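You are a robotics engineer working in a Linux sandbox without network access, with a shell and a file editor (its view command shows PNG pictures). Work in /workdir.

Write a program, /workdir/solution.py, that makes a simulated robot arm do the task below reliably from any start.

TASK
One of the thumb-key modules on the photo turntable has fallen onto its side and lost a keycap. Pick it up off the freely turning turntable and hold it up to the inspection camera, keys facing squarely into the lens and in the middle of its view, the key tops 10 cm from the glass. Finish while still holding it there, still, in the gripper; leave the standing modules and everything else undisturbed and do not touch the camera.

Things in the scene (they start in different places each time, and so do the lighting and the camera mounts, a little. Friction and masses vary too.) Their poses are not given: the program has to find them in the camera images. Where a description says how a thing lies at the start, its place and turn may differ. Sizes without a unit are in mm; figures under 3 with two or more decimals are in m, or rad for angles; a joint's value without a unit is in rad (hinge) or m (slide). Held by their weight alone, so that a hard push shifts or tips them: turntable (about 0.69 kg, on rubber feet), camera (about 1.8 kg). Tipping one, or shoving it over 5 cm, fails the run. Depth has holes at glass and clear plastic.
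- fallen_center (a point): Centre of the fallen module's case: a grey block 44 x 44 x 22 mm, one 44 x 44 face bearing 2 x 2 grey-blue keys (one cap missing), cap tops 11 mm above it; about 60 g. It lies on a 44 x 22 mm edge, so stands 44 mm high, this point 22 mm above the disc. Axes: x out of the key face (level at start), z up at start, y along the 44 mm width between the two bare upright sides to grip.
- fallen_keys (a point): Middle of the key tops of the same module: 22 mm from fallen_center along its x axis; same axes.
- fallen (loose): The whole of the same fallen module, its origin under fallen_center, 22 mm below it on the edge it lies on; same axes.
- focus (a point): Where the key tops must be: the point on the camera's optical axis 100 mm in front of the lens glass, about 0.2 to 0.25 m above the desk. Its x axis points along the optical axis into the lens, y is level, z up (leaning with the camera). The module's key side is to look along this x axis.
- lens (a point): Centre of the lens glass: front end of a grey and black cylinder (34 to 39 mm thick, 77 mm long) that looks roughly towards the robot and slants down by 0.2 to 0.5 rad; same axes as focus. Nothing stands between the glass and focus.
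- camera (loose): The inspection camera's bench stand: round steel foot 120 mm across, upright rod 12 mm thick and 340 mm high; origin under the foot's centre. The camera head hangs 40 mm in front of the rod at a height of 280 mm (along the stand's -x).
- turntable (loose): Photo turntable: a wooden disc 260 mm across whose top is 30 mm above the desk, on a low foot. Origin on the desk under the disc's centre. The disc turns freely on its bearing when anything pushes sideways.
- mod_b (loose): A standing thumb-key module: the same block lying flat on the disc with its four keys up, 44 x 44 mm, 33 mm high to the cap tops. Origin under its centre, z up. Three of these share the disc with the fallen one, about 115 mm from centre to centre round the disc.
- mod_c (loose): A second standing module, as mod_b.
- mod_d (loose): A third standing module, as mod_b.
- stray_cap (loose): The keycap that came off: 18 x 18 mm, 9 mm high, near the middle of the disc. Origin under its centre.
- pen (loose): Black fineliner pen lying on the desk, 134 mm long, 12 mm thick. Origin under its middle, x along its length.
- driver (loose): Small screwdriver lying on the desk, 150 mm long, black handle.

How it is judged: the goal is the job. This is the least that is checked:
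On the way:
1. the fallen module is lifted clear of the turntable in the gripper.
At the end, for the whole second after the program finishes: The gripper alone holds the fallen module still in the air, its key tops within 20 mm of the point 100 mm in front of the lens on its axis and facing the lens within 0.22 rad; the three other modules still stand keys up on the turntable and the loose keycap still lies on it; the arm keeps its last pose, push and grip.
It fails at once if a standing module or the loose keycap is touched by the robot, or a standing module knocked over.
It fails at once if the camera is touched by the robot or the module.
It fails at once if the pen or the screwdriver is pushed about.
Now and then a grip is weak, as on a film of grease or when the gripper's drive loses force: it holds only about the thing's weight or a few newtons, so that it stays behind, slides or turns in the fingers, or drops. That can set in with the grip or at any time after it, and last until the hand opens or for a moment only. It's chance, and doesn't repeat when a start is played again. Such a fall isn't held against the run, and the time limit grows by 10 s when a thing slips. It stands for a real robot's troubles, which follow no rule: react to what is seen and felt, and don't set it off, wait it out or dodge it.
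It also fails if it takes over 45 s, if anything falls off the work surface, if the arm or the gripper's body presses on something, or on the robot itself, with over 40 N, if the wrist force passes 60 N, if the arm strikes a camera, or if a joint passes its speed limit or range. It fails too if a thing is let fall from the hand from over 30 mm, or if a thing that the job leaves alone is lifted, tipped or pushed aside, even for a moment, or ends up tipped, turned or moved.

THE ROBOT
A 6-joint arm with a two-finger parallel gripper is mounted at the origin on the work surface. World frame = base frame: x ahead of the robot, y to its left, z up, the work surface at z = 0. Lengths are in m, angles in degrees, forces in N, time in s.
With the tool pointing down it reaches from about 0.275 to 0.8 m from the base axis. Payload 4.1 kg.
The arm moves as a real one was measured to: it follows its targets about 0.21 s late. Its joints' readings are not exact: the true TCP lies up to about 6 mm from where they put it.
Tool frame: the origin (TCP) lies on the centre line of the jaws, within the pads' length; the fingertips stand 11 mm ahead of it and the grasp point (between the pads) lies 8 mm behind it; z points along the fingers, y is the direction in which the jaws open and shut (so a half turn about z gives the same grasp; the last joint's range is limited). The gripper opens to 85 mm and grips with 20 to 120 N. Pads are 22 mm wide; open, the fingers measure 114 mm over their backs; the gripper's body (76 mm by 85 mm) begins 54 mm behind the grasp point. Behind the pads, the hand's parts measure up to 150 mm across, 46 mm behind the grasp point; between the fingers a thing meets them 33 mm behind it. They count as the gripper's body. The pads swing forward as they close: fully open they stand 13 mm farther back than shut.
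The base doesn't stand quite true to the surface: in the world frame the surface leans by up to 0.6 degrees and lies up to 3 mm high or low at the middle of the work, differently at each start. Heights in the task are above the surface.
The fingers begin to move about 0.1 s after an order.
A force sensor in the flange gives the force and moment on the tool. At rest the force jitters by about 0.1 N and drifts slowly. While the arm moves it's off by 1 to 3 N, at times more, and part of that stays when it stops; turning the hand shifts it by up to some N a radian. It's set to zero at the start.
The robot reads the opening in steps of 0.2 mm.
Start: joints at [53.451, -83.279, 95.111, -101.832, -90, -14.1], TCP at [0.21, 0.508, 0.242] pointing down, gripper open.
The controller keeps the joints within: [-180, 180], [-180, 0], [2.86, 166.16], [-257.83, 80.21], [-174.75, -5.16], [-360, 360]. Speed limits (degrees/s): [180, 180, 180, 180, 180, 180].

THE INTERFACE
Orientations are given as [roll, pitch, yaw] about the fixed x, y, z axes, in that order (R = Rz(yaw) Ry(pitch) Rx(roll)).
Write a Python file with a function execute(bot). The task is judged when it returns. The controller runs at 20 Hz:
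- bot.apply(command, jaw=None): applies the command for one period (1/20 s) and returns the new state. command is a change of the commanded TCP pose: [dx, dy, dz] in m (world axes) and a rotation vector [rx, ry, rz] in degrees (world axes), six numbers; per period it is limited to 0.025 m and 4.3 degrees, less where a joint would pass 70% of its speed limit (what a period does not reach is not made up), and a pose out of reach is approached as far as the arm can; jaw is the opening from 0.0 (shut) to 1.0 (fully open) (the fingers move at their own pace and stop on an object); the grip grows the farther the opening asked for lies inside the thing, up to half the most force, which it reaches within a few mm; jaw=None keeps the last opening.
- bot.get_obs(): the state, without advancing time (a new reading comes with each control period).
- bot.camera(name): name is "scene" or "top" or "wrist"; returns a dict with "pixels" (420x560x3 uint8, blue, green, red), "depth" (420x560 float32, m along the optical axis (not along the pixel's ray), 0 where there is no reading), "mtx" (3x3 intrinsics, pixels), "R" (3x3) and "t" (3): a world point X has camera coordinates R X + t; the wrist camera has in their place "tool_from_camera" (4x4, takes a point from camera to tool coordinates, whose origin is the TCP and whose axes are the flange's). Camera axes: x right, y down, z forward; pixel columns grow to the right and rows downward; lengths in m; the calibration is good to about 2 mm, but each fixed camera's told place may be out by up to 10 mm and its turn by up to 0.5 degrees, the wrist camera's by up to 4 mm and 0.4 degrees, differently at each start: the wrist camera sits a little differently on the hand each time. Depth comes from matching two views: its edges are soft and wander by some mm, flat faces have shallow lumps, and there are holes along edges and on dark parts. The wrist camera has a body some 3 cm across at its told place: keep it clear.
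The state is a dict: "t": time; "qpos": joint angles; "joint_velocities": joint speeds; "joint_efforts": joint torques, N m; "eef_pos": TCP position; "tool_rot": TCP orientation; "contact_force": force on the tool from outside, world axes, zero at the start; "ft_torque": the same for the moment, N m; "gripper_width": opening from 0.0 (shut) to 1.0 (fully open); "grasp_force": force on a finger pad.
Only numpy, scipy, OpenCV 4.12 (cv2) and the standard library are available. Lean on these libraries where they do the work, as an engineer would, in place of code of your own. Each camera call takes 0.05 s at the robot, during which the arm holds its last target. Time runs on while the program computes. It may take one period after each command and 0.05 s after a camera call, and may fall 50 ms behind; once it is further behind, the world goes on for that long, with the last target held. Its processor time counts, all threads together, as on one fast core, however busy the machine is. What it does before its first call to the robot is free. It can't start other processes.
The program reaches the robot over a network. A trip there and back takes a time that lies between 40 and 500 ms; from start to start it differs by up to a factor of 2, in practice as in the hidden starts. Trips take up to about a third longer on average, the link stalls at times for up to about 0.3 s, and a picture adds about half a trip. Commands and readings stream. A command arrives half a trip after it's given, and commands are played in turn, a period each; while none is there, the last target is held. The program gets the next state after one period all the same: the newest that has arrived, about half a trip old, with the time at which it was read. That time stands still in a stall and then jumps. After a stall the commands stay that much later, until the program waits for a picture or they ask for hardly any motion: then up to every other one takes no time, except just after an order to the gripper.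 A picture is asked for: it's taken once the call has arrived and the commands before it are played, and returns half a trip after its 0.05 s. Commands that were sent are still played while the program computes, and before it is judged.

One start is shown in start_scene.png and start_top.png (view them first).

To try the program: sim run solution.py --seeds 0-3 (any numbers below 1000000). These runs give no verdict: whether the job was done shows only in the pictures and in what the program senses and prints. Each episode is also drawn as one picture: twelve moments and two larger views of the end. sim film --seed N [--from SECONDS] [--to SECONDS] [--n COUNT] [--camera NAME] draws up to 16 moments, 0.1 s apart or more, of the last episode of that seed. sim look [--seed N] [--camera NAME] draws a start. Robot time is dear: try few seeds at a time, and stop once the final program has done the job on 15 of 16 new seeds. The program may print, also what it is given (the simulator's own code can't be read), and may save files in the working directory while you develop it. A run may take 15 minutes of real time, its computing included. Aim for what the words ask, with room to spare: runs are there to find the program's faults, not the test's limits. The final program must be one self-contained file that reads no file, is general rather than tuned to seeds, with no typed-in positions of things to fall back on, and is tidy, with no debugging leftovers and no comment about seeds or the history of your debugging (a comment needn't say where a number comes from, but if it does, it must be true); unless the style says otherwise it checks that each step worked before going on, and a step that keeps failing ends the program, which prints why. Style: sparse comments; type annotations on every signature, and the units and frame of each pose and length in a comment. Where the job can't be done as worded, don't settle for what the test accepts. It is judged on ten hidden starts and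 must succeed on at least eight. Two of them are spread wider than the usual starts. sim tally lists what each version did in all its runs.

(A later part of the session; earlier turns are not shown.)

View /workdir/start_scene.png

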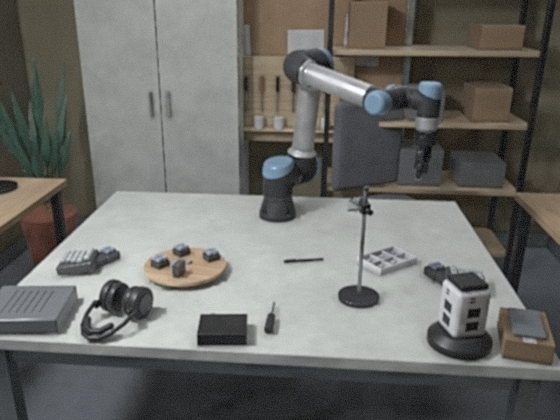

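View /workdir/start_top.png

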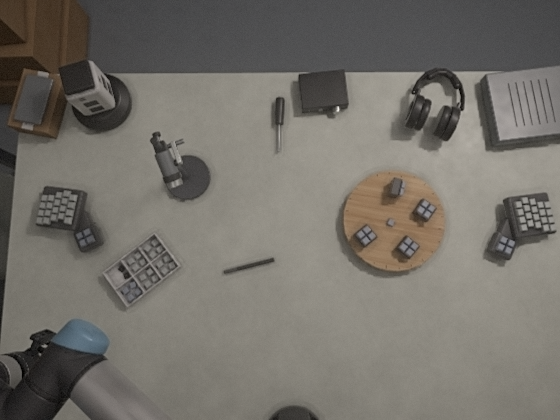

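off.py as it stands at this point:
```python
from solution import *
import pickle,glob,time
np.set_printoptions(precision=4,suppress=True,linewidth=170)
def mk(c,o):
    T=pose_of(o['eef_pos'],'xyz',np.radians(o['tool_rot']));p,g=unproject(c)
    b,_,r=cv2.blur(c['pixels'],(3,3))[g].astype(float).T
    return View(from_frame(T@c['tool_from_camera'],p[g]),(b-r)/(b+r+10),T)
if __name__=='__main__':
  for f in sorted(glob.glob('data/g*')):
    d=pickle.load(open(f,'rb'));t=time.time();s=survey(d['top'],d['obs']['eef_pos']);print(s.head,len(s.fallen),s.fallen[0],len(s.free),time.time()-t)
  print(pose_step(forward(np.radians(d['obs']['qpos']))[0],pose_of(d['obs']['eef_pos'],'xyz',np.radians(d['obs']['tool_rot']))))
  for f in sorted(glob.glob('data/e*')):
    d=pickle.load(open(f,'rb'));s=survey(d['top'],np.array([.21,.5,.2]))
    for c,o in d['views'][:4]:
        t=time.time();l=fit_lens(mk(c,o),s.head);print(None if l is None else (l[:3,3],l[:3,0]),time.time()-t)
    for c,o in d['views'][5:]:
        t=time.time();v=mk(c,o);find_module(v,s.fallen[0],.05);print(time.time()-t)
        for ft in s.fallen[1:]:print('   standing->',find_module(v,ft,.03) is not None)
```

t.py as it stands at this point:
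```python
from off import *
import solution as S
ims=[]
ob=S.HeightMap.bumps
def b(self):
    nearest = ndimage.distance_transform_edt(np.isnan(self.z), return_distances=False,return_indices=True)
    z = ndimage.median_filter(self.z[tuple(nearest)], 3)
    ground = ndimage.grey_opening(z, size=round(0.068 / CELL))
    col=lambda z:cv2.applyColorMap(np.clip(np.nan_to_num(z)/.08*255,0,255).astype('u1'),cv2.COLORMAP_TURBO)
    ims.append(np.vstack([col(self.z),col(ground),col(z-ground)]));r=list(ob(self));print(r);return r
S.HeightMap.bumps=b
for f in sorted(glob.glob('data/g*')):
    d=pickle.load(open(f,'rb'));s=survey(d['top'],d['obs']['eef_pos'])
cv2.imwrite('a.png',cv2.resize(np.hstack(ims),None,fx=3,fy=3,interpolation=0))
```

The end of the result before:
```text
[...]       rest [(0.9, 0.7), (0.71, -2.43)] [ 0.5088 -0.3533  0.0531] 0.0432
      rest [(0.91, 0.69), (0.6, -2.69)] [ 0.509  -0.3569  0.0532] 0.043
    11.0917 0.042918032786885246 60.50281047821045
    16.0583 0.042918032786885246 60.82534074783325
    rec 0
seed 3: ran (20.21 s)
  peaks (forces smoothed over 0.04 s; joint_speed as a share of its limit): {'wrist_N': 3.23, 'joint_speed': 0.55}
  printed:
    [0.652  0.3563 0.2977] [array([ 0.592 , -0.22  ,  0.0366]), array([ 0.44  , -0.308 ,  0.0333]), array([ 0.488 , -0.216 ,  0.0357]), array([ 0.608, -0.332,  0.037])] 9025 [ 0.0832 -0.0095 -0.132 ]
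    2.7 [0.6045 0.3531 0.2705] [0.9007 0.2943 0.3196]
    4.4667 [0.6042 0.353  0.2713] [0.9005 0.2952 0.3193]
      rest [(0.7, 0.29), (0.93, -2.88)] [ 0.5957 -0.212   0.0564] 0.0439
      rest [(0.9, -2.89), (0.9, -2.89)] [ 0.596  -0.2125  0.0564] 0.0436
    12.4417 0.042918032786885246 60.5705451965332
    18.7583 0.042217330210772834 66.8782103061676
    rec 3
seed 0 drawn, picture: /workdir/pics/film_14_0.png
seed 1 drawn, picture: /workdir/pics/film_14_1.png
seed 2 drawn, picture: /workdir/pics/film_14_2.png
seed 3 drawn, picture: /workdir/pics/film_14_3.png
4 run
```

```bash
cd /workdir; cat > pv.py <<'E'
import pickle,sys,cv2,numpy as np
rows=[]
for k in sys.argv[1:]:
    log,pics=pickle.load(open(f'rec/{k}.pkl','rb'))
    rows.append(np.hstack([cv2.resize(c['pixels'],None,fx=.7,fy=.7,interpolation=cv2.INTER_AREA) for n,c,i in pics[-6:]]))
    print(k,[(round(o['t'],1),round(o['gripper_width']*85,1),round(o['grasp_force'])) for c,j,o in log[-150::4]])
cv2.imwrite('a.png',np.vstack(rows))
E
python pv.py 0 1 2 3
```

View /workdir/a.png

View /workdir/pics/film_14_3.png

```text
0 [(7.3, 62.0, 0), (7.5, 62.0, 0), (7.7, 62.0, 0), (7.9, 62.0, 0), (8.1, 62.0, 0), (8.3, 62.0, 0), (8.5, 62.0, 0), (8.9, 62.0, 0), (9.1, 62.0, 0), (9.3, 62.0, 0), (9.5, 62.0, 0), (9.6, 62.0, 0), (9.9, 62.0, 0), (10.1, 62.0, 0), (10.5, 62.0, 0), (10.8, 62.0, 0), (10.9, 50.8, 0), (11.2, 42.9, 61), (11.5, 42.9, 61), (11.8, 42.9, 61), (12.0, 42.9, 61), (12.2, 42.9, 61), (12.6, 42.9, 61), (12.8, 42.9, 61), (13.0, 42.9, 61), (13.2, 42.9, 61), (13.4, 42.9, 61), (13.6, 42.9, 61), (13.8, 42.9, 61), (14.0, 42.9, 61), (14.2, 42.9, 61), (14.4, 42.9, 61), (14.6, 42.9, 61), (14.8, 42.9, 61), (15.0, 42.9, 61), (15.2, 42.9, 61), (15.4, 42.9, 61), (15.8, 42.9, 61)]
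1 [(8.5, 62.0, 0), (8.7, 62.0, 0), (8.9, 62.0, 0), (9.1, 62.0, 0), (9.3, 62.0, 0), (9.8, 62.0, 0), (10.0, 62.0, 0), (10.2, 62.0, 0), (10.4, 62.0, 0), (10.6, 62.0, 0), (10.8, 62.0, 0), (11.0, 62.0, 0), (11.4, 62.0, 0), (11.6, 57.1, 0), (11.8, 45.4, 0), (12.2, 42.9, 60), (12.4, 42.9, 61), (12.6, 42.9, 61), (12.8, 42.9, 61), (13.0, 42.9, 61), (13.4, 42.9, 61), (13.6, 42.9, 61), (13.8, 42.9, 61), (14.0, 42.9, 61), (14.2, 42.9, 61), (14.4, 42.9, 61), (14.6, 42.9, 61), (14.8, 42.9, 61), (15.0, 42.9, 61), (15.2, 42.9, 61), (15.4, 42.9, 61), (15.6, 42.9, 61), (15.8, 42.9, 61), (16.0, 42.9, 61), (16.2, 42.9, 61), (16.4, 42.9, 61), (16.6, 42.9, 61), (17.1, 42.9, 61)]
2 [(9.2, 62.0, 0), (9.3, 62.0, 0), (9.6, 62.0, 0), (9.8, 62.0, 0), (10.3, 62.0, 0), (10.5, 62.0, 0), (10.7, 62.0, 0), (10.9, 62.0, 0), (11.1, 62.0, 0), (11.3, 62.0, 0), (11.5, 62.0, 0), (11.9, 62.0, 0), (12.2, 60.6, 0), (12.3, 49.9, 0), (12.9, 42.9, 60), (13.1, 42.9, 60), (13.3, 42.9, 61), (13.5, 42.9, 61), (13.7, 42.9, 61), (14.1, 42.9, 61), (14.4, 42.9, 61), (14.6, 42.9, 61), (14.8, 42.9, 61), (15.0, 42.9, 61), (15.2, 42.9, 61), (15.4, 42.9, 61), (15.5, 42.9, 61), (15.8, 42.9, 61), (16.0, 42.9, 61), (16.2, 42.9, 61), (16.4, 42.9, 61), (16.6, 42.9, 61), (16.8, 42.9, 61), (17.0, 42.9, 61), (17.2, 42.9, 61), (17.4, 42.9, 61), (17.6, 42.9, 61), (18.1, 42.9, 61)]
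3 [(9.7, 62.0, 0), (10.2, 62.0, 0), (10.3, 62.0, 0), (10.6, 62.0, 0), (10.8, 62.0, 0), (11.0, 62.0, 0), (11.2, 62.0, 0), (11.4, 62.0, 0), (11.8, 62.0, 0), (12.0, 62.0, 0), (12.2, 52.7, 0), (12.4, 42.9, 61), (12.9, 43.8, 4), (13.1, 43.8, 4), (13.3, 43.8, 3), (13.5, 42.2, 67), (13.7, 42.2, 67), (14.2, 42.2, 67), (14.4, 42.2, 67), (14.6, 42.2, 67), (14.8, 42.2, 67), (14.9, 42.2, 67), (15.2, 42.2, 67), (15.4, 42.2, 67), (15.6, 42.2, 67), (15.8, 42.2, 67), (15.9, 42.2, 67), (16.2, 42.2, 67), (16.4, 42.2, 67), (16.6, 42.2, 67), (16.8, 42.2, 67), (17.0, 42.2, 67), (17.2, 42.2, 67), (17.4, 42.2, 67), (17.6, 42.2, 67), (17.8, 42.2, 67), (18.0, 42.2, 67), (18.5, 42.2, 67)]
```

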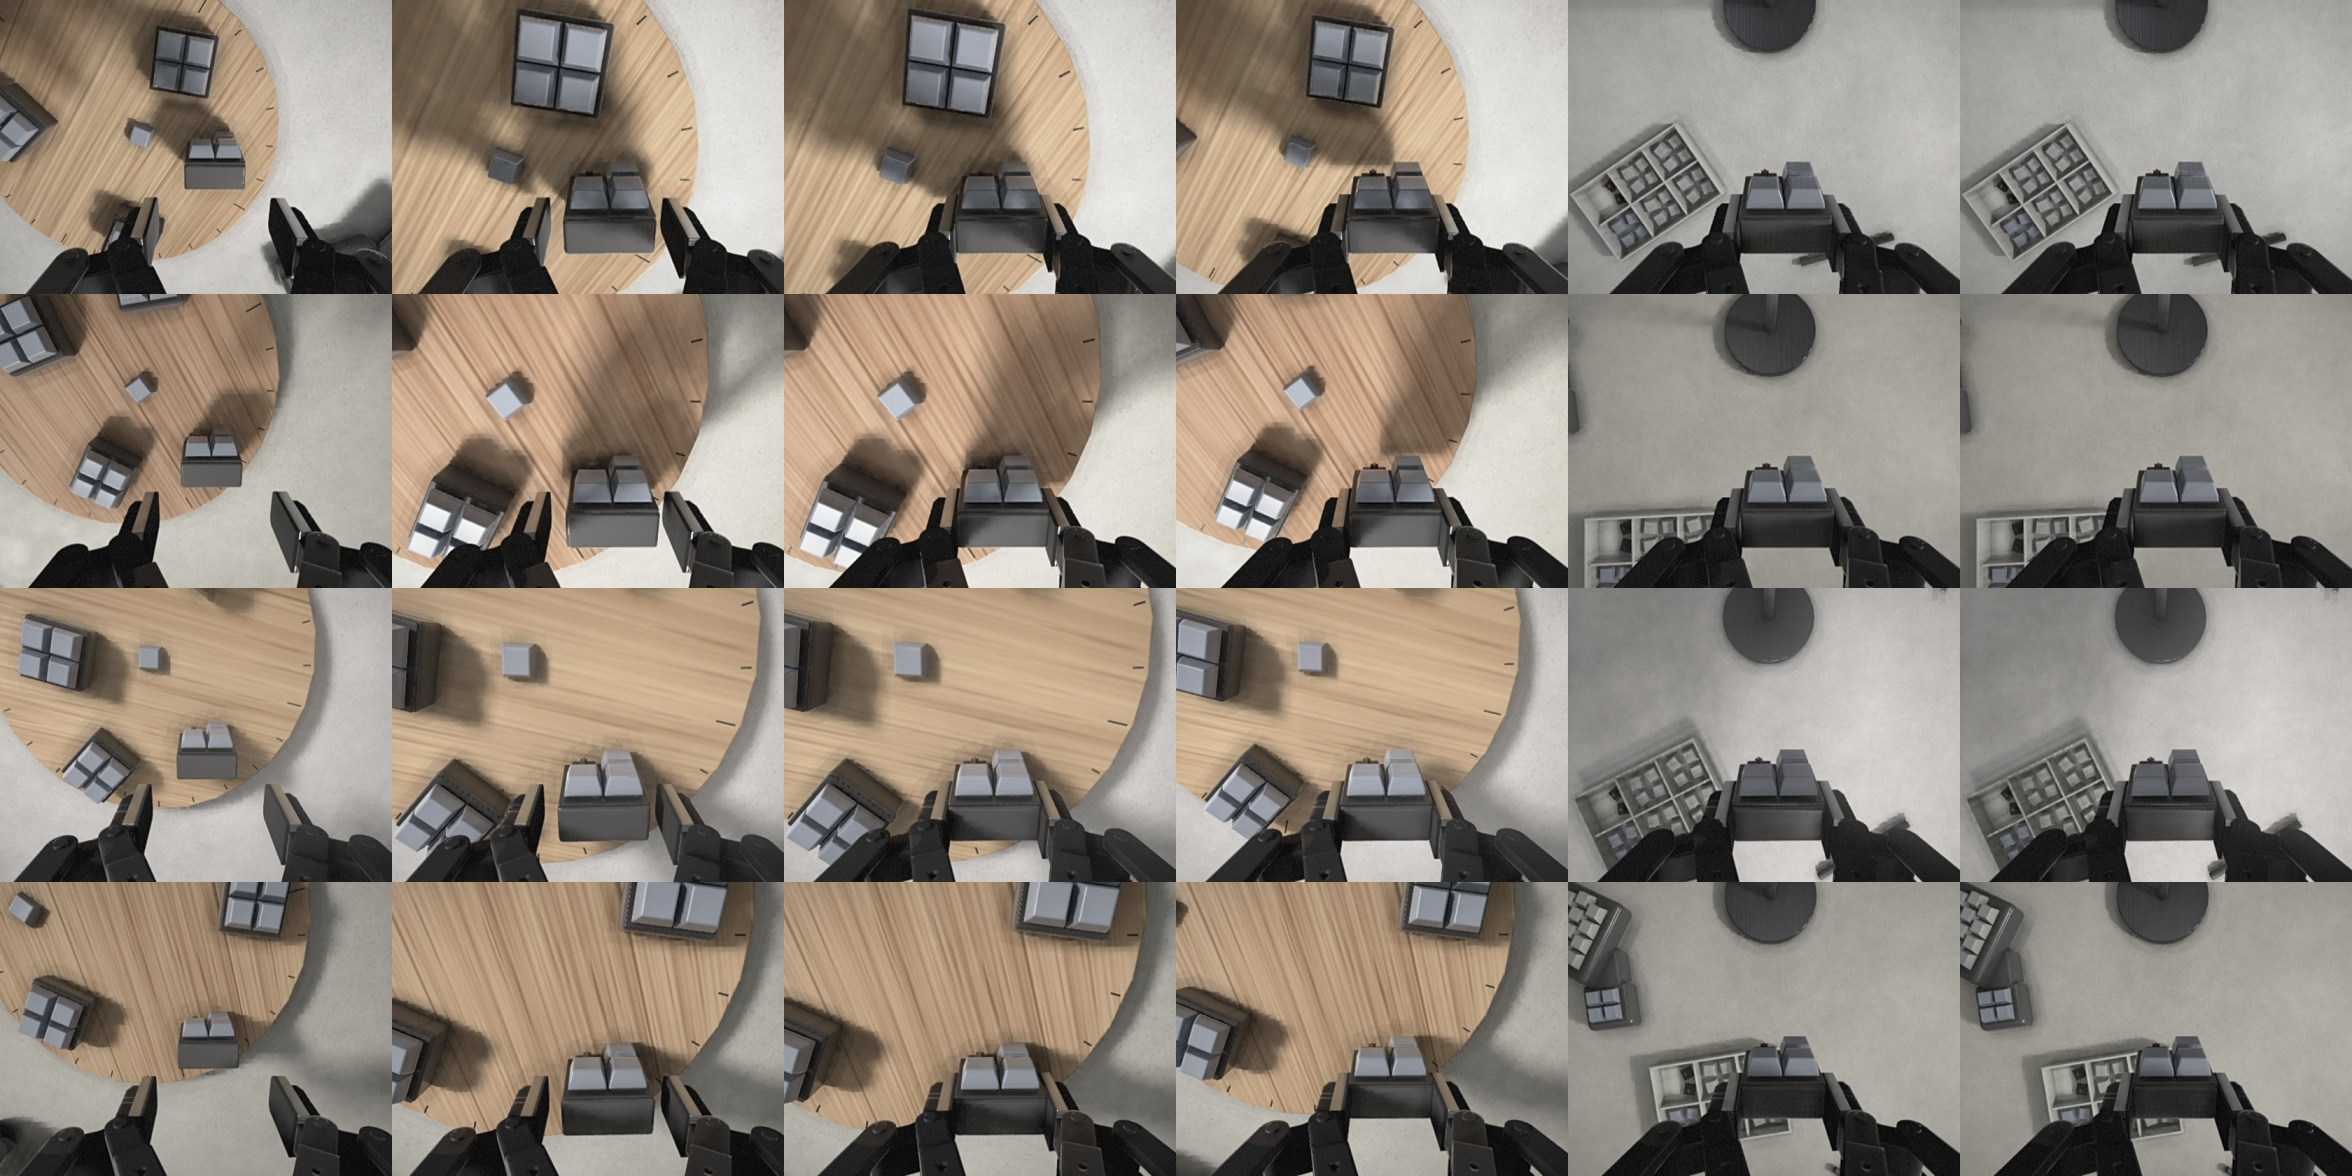

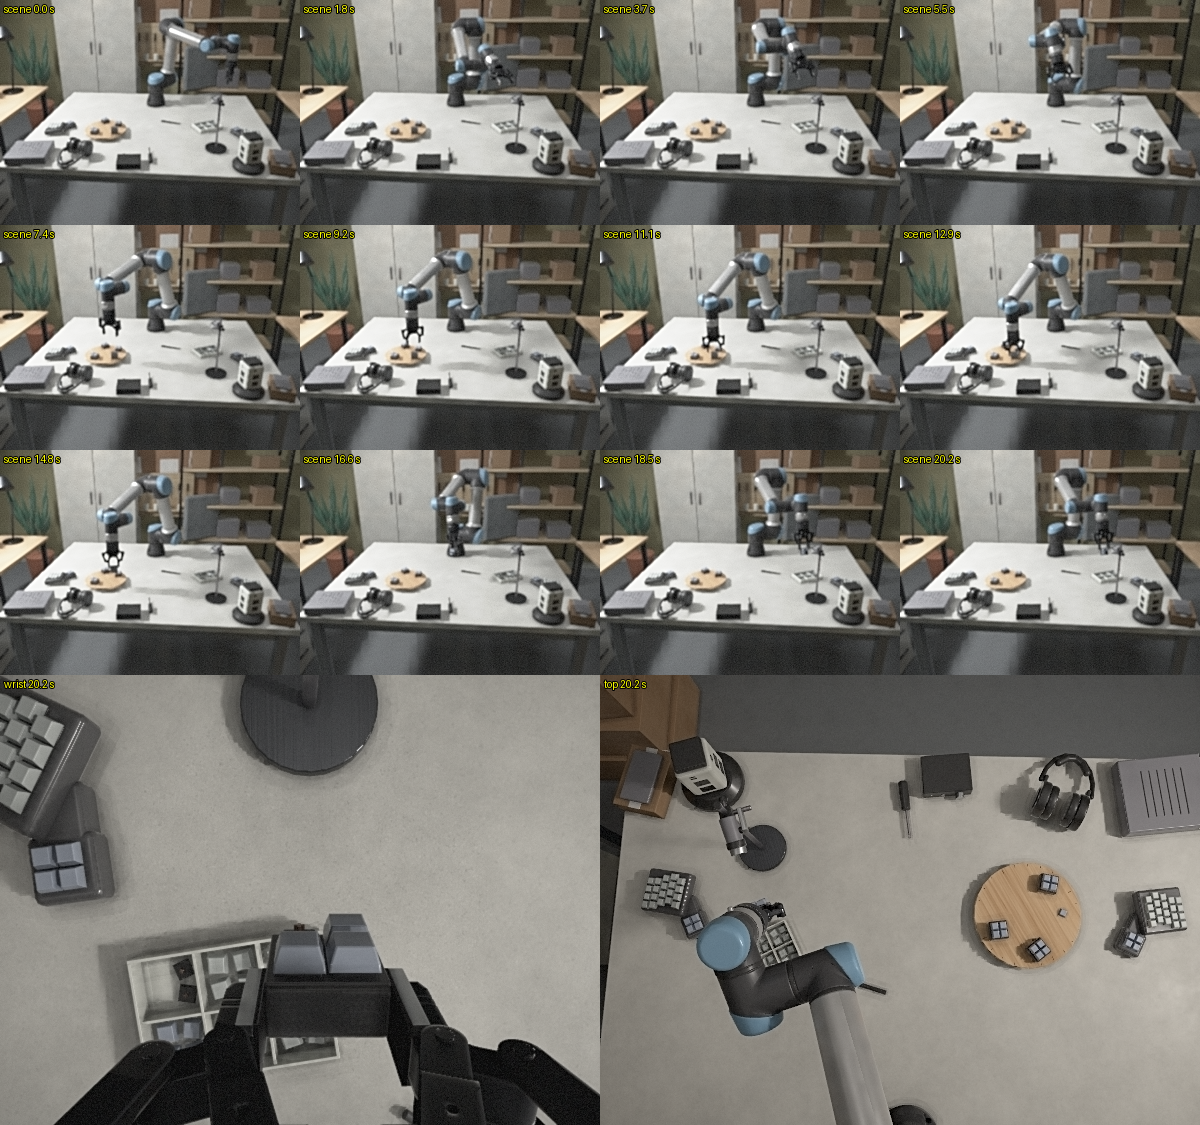

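```bash
cd /workdir; cat > t.py <<'E'
from off import *
rows=[]
for k in range(4):
    log,pics=pickle.load(open(f'rec/{k}.pkl','rb'))
    class B:
        def camera(s,n):return pics[0][1]
        def get_obs(s):return log[0][2]
    E=Arm(B()).camera;row=[]
    for n,c,i in pics[-5:]:
        c['tool_from_camera']=E;v=mk(c,log[i][2]);P=to_frame(v.tool,v.points)
        m=(abs(P[:,1])<.018)&(np.abs(P[:,[0,2]]).max(1)<.05)
        im=np.zeros((400,400,3),'u1');im[((P[m,2]+.05)*4000).astype(int),((P[m,0]+.05)*4000).astype(int)]=np.where(v.blueness[m,None]>.04,[255,160,0],[0,200,255])
        Q=thin(P[m&(P[:,2]<.018)&(P[:,2]>-.04)],600)
        mod=lambda p:pose_of(p[:3],'YX',[p[3],np.pi])
        M,q=refine(Q,mod,np.zeros(4));print(k,M[:3,3]*1000,round(np.arcsin(M[2,0]),3),round(q,2),m.sum())
        o=np.array([[-11,-22],[11,-22],[11,-18],[22,-16.5],[22,16.5],[11,18],[11,22],[-11,22]])*.001
        o=from_frame(M,np.c_[o[:,0],0*o[:,0],o[:,1]])[:,[0,2]]
        cv2.polylines(im,[((o+.05)*4000).astype('i4')],True,(255,255,255));row.append(im)
    rows.append(np.hstack(row))
cv2.imwrite('a.png',np.vstack(rows))
E
python t.py
```

View /workdir/a.png

```text
0 [0.0308 0.2697 0.328 ] -0.01 0.92 18643
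0 [-0.0415 -0.3717  0.2269] -0.005 0.93 18711
0 [ 0.0208 -0.282   0.2192] -0.005 0.92 18197
0 [ 0.03   -0.2897  0.2163] -0.008 0.91 11500
0 [ 0.1553 -0.4502  0.2044] -0.01 0.92 11587
1 [0.1139 0.883  0.222 ] 0.002 0.92 18868
1 [ 0.1201 -0.2561  0.3796] 0.008 0.91 18939
1 [ 0.2673 -0.0573  0.3296] 0.0 0.92 18469
1 [ 0.0728 -0.0406  0.2874] 0.008 0.92 11584
1 [ 0.082  -0.1705  0.2761] 0.007 0.92 11509
2 [0.2503 0.2591 0.2332] -0.002 0.91 19283
2 [ 0.3722 -0.4633  0.2707] 0.004 0.91 19120
2 [0.454  0.1476 0.3096] 0.005 0.92 18520
2 [ 0.3616 -0.0448  0.222 ] 0.004 0.92 11487
2 [0.3852 0.0133 0.2425] -0.004 0.92 11466
3 [ 0.319  -0.7185  0.2881] 0.017 0.92 18758
3 [ 0.2336 -0.28    0.357 ] 0.016 0.92 18676
3 [-2.7222  0.2763  9.838 ] -0.926 0.5 15612
3 [-0.8596 -0.3868 -5.3676] -0.059 0.48 9234
3 [ 0.464  -5.4028 -6.231 ] 0.024 0.44 9317
```

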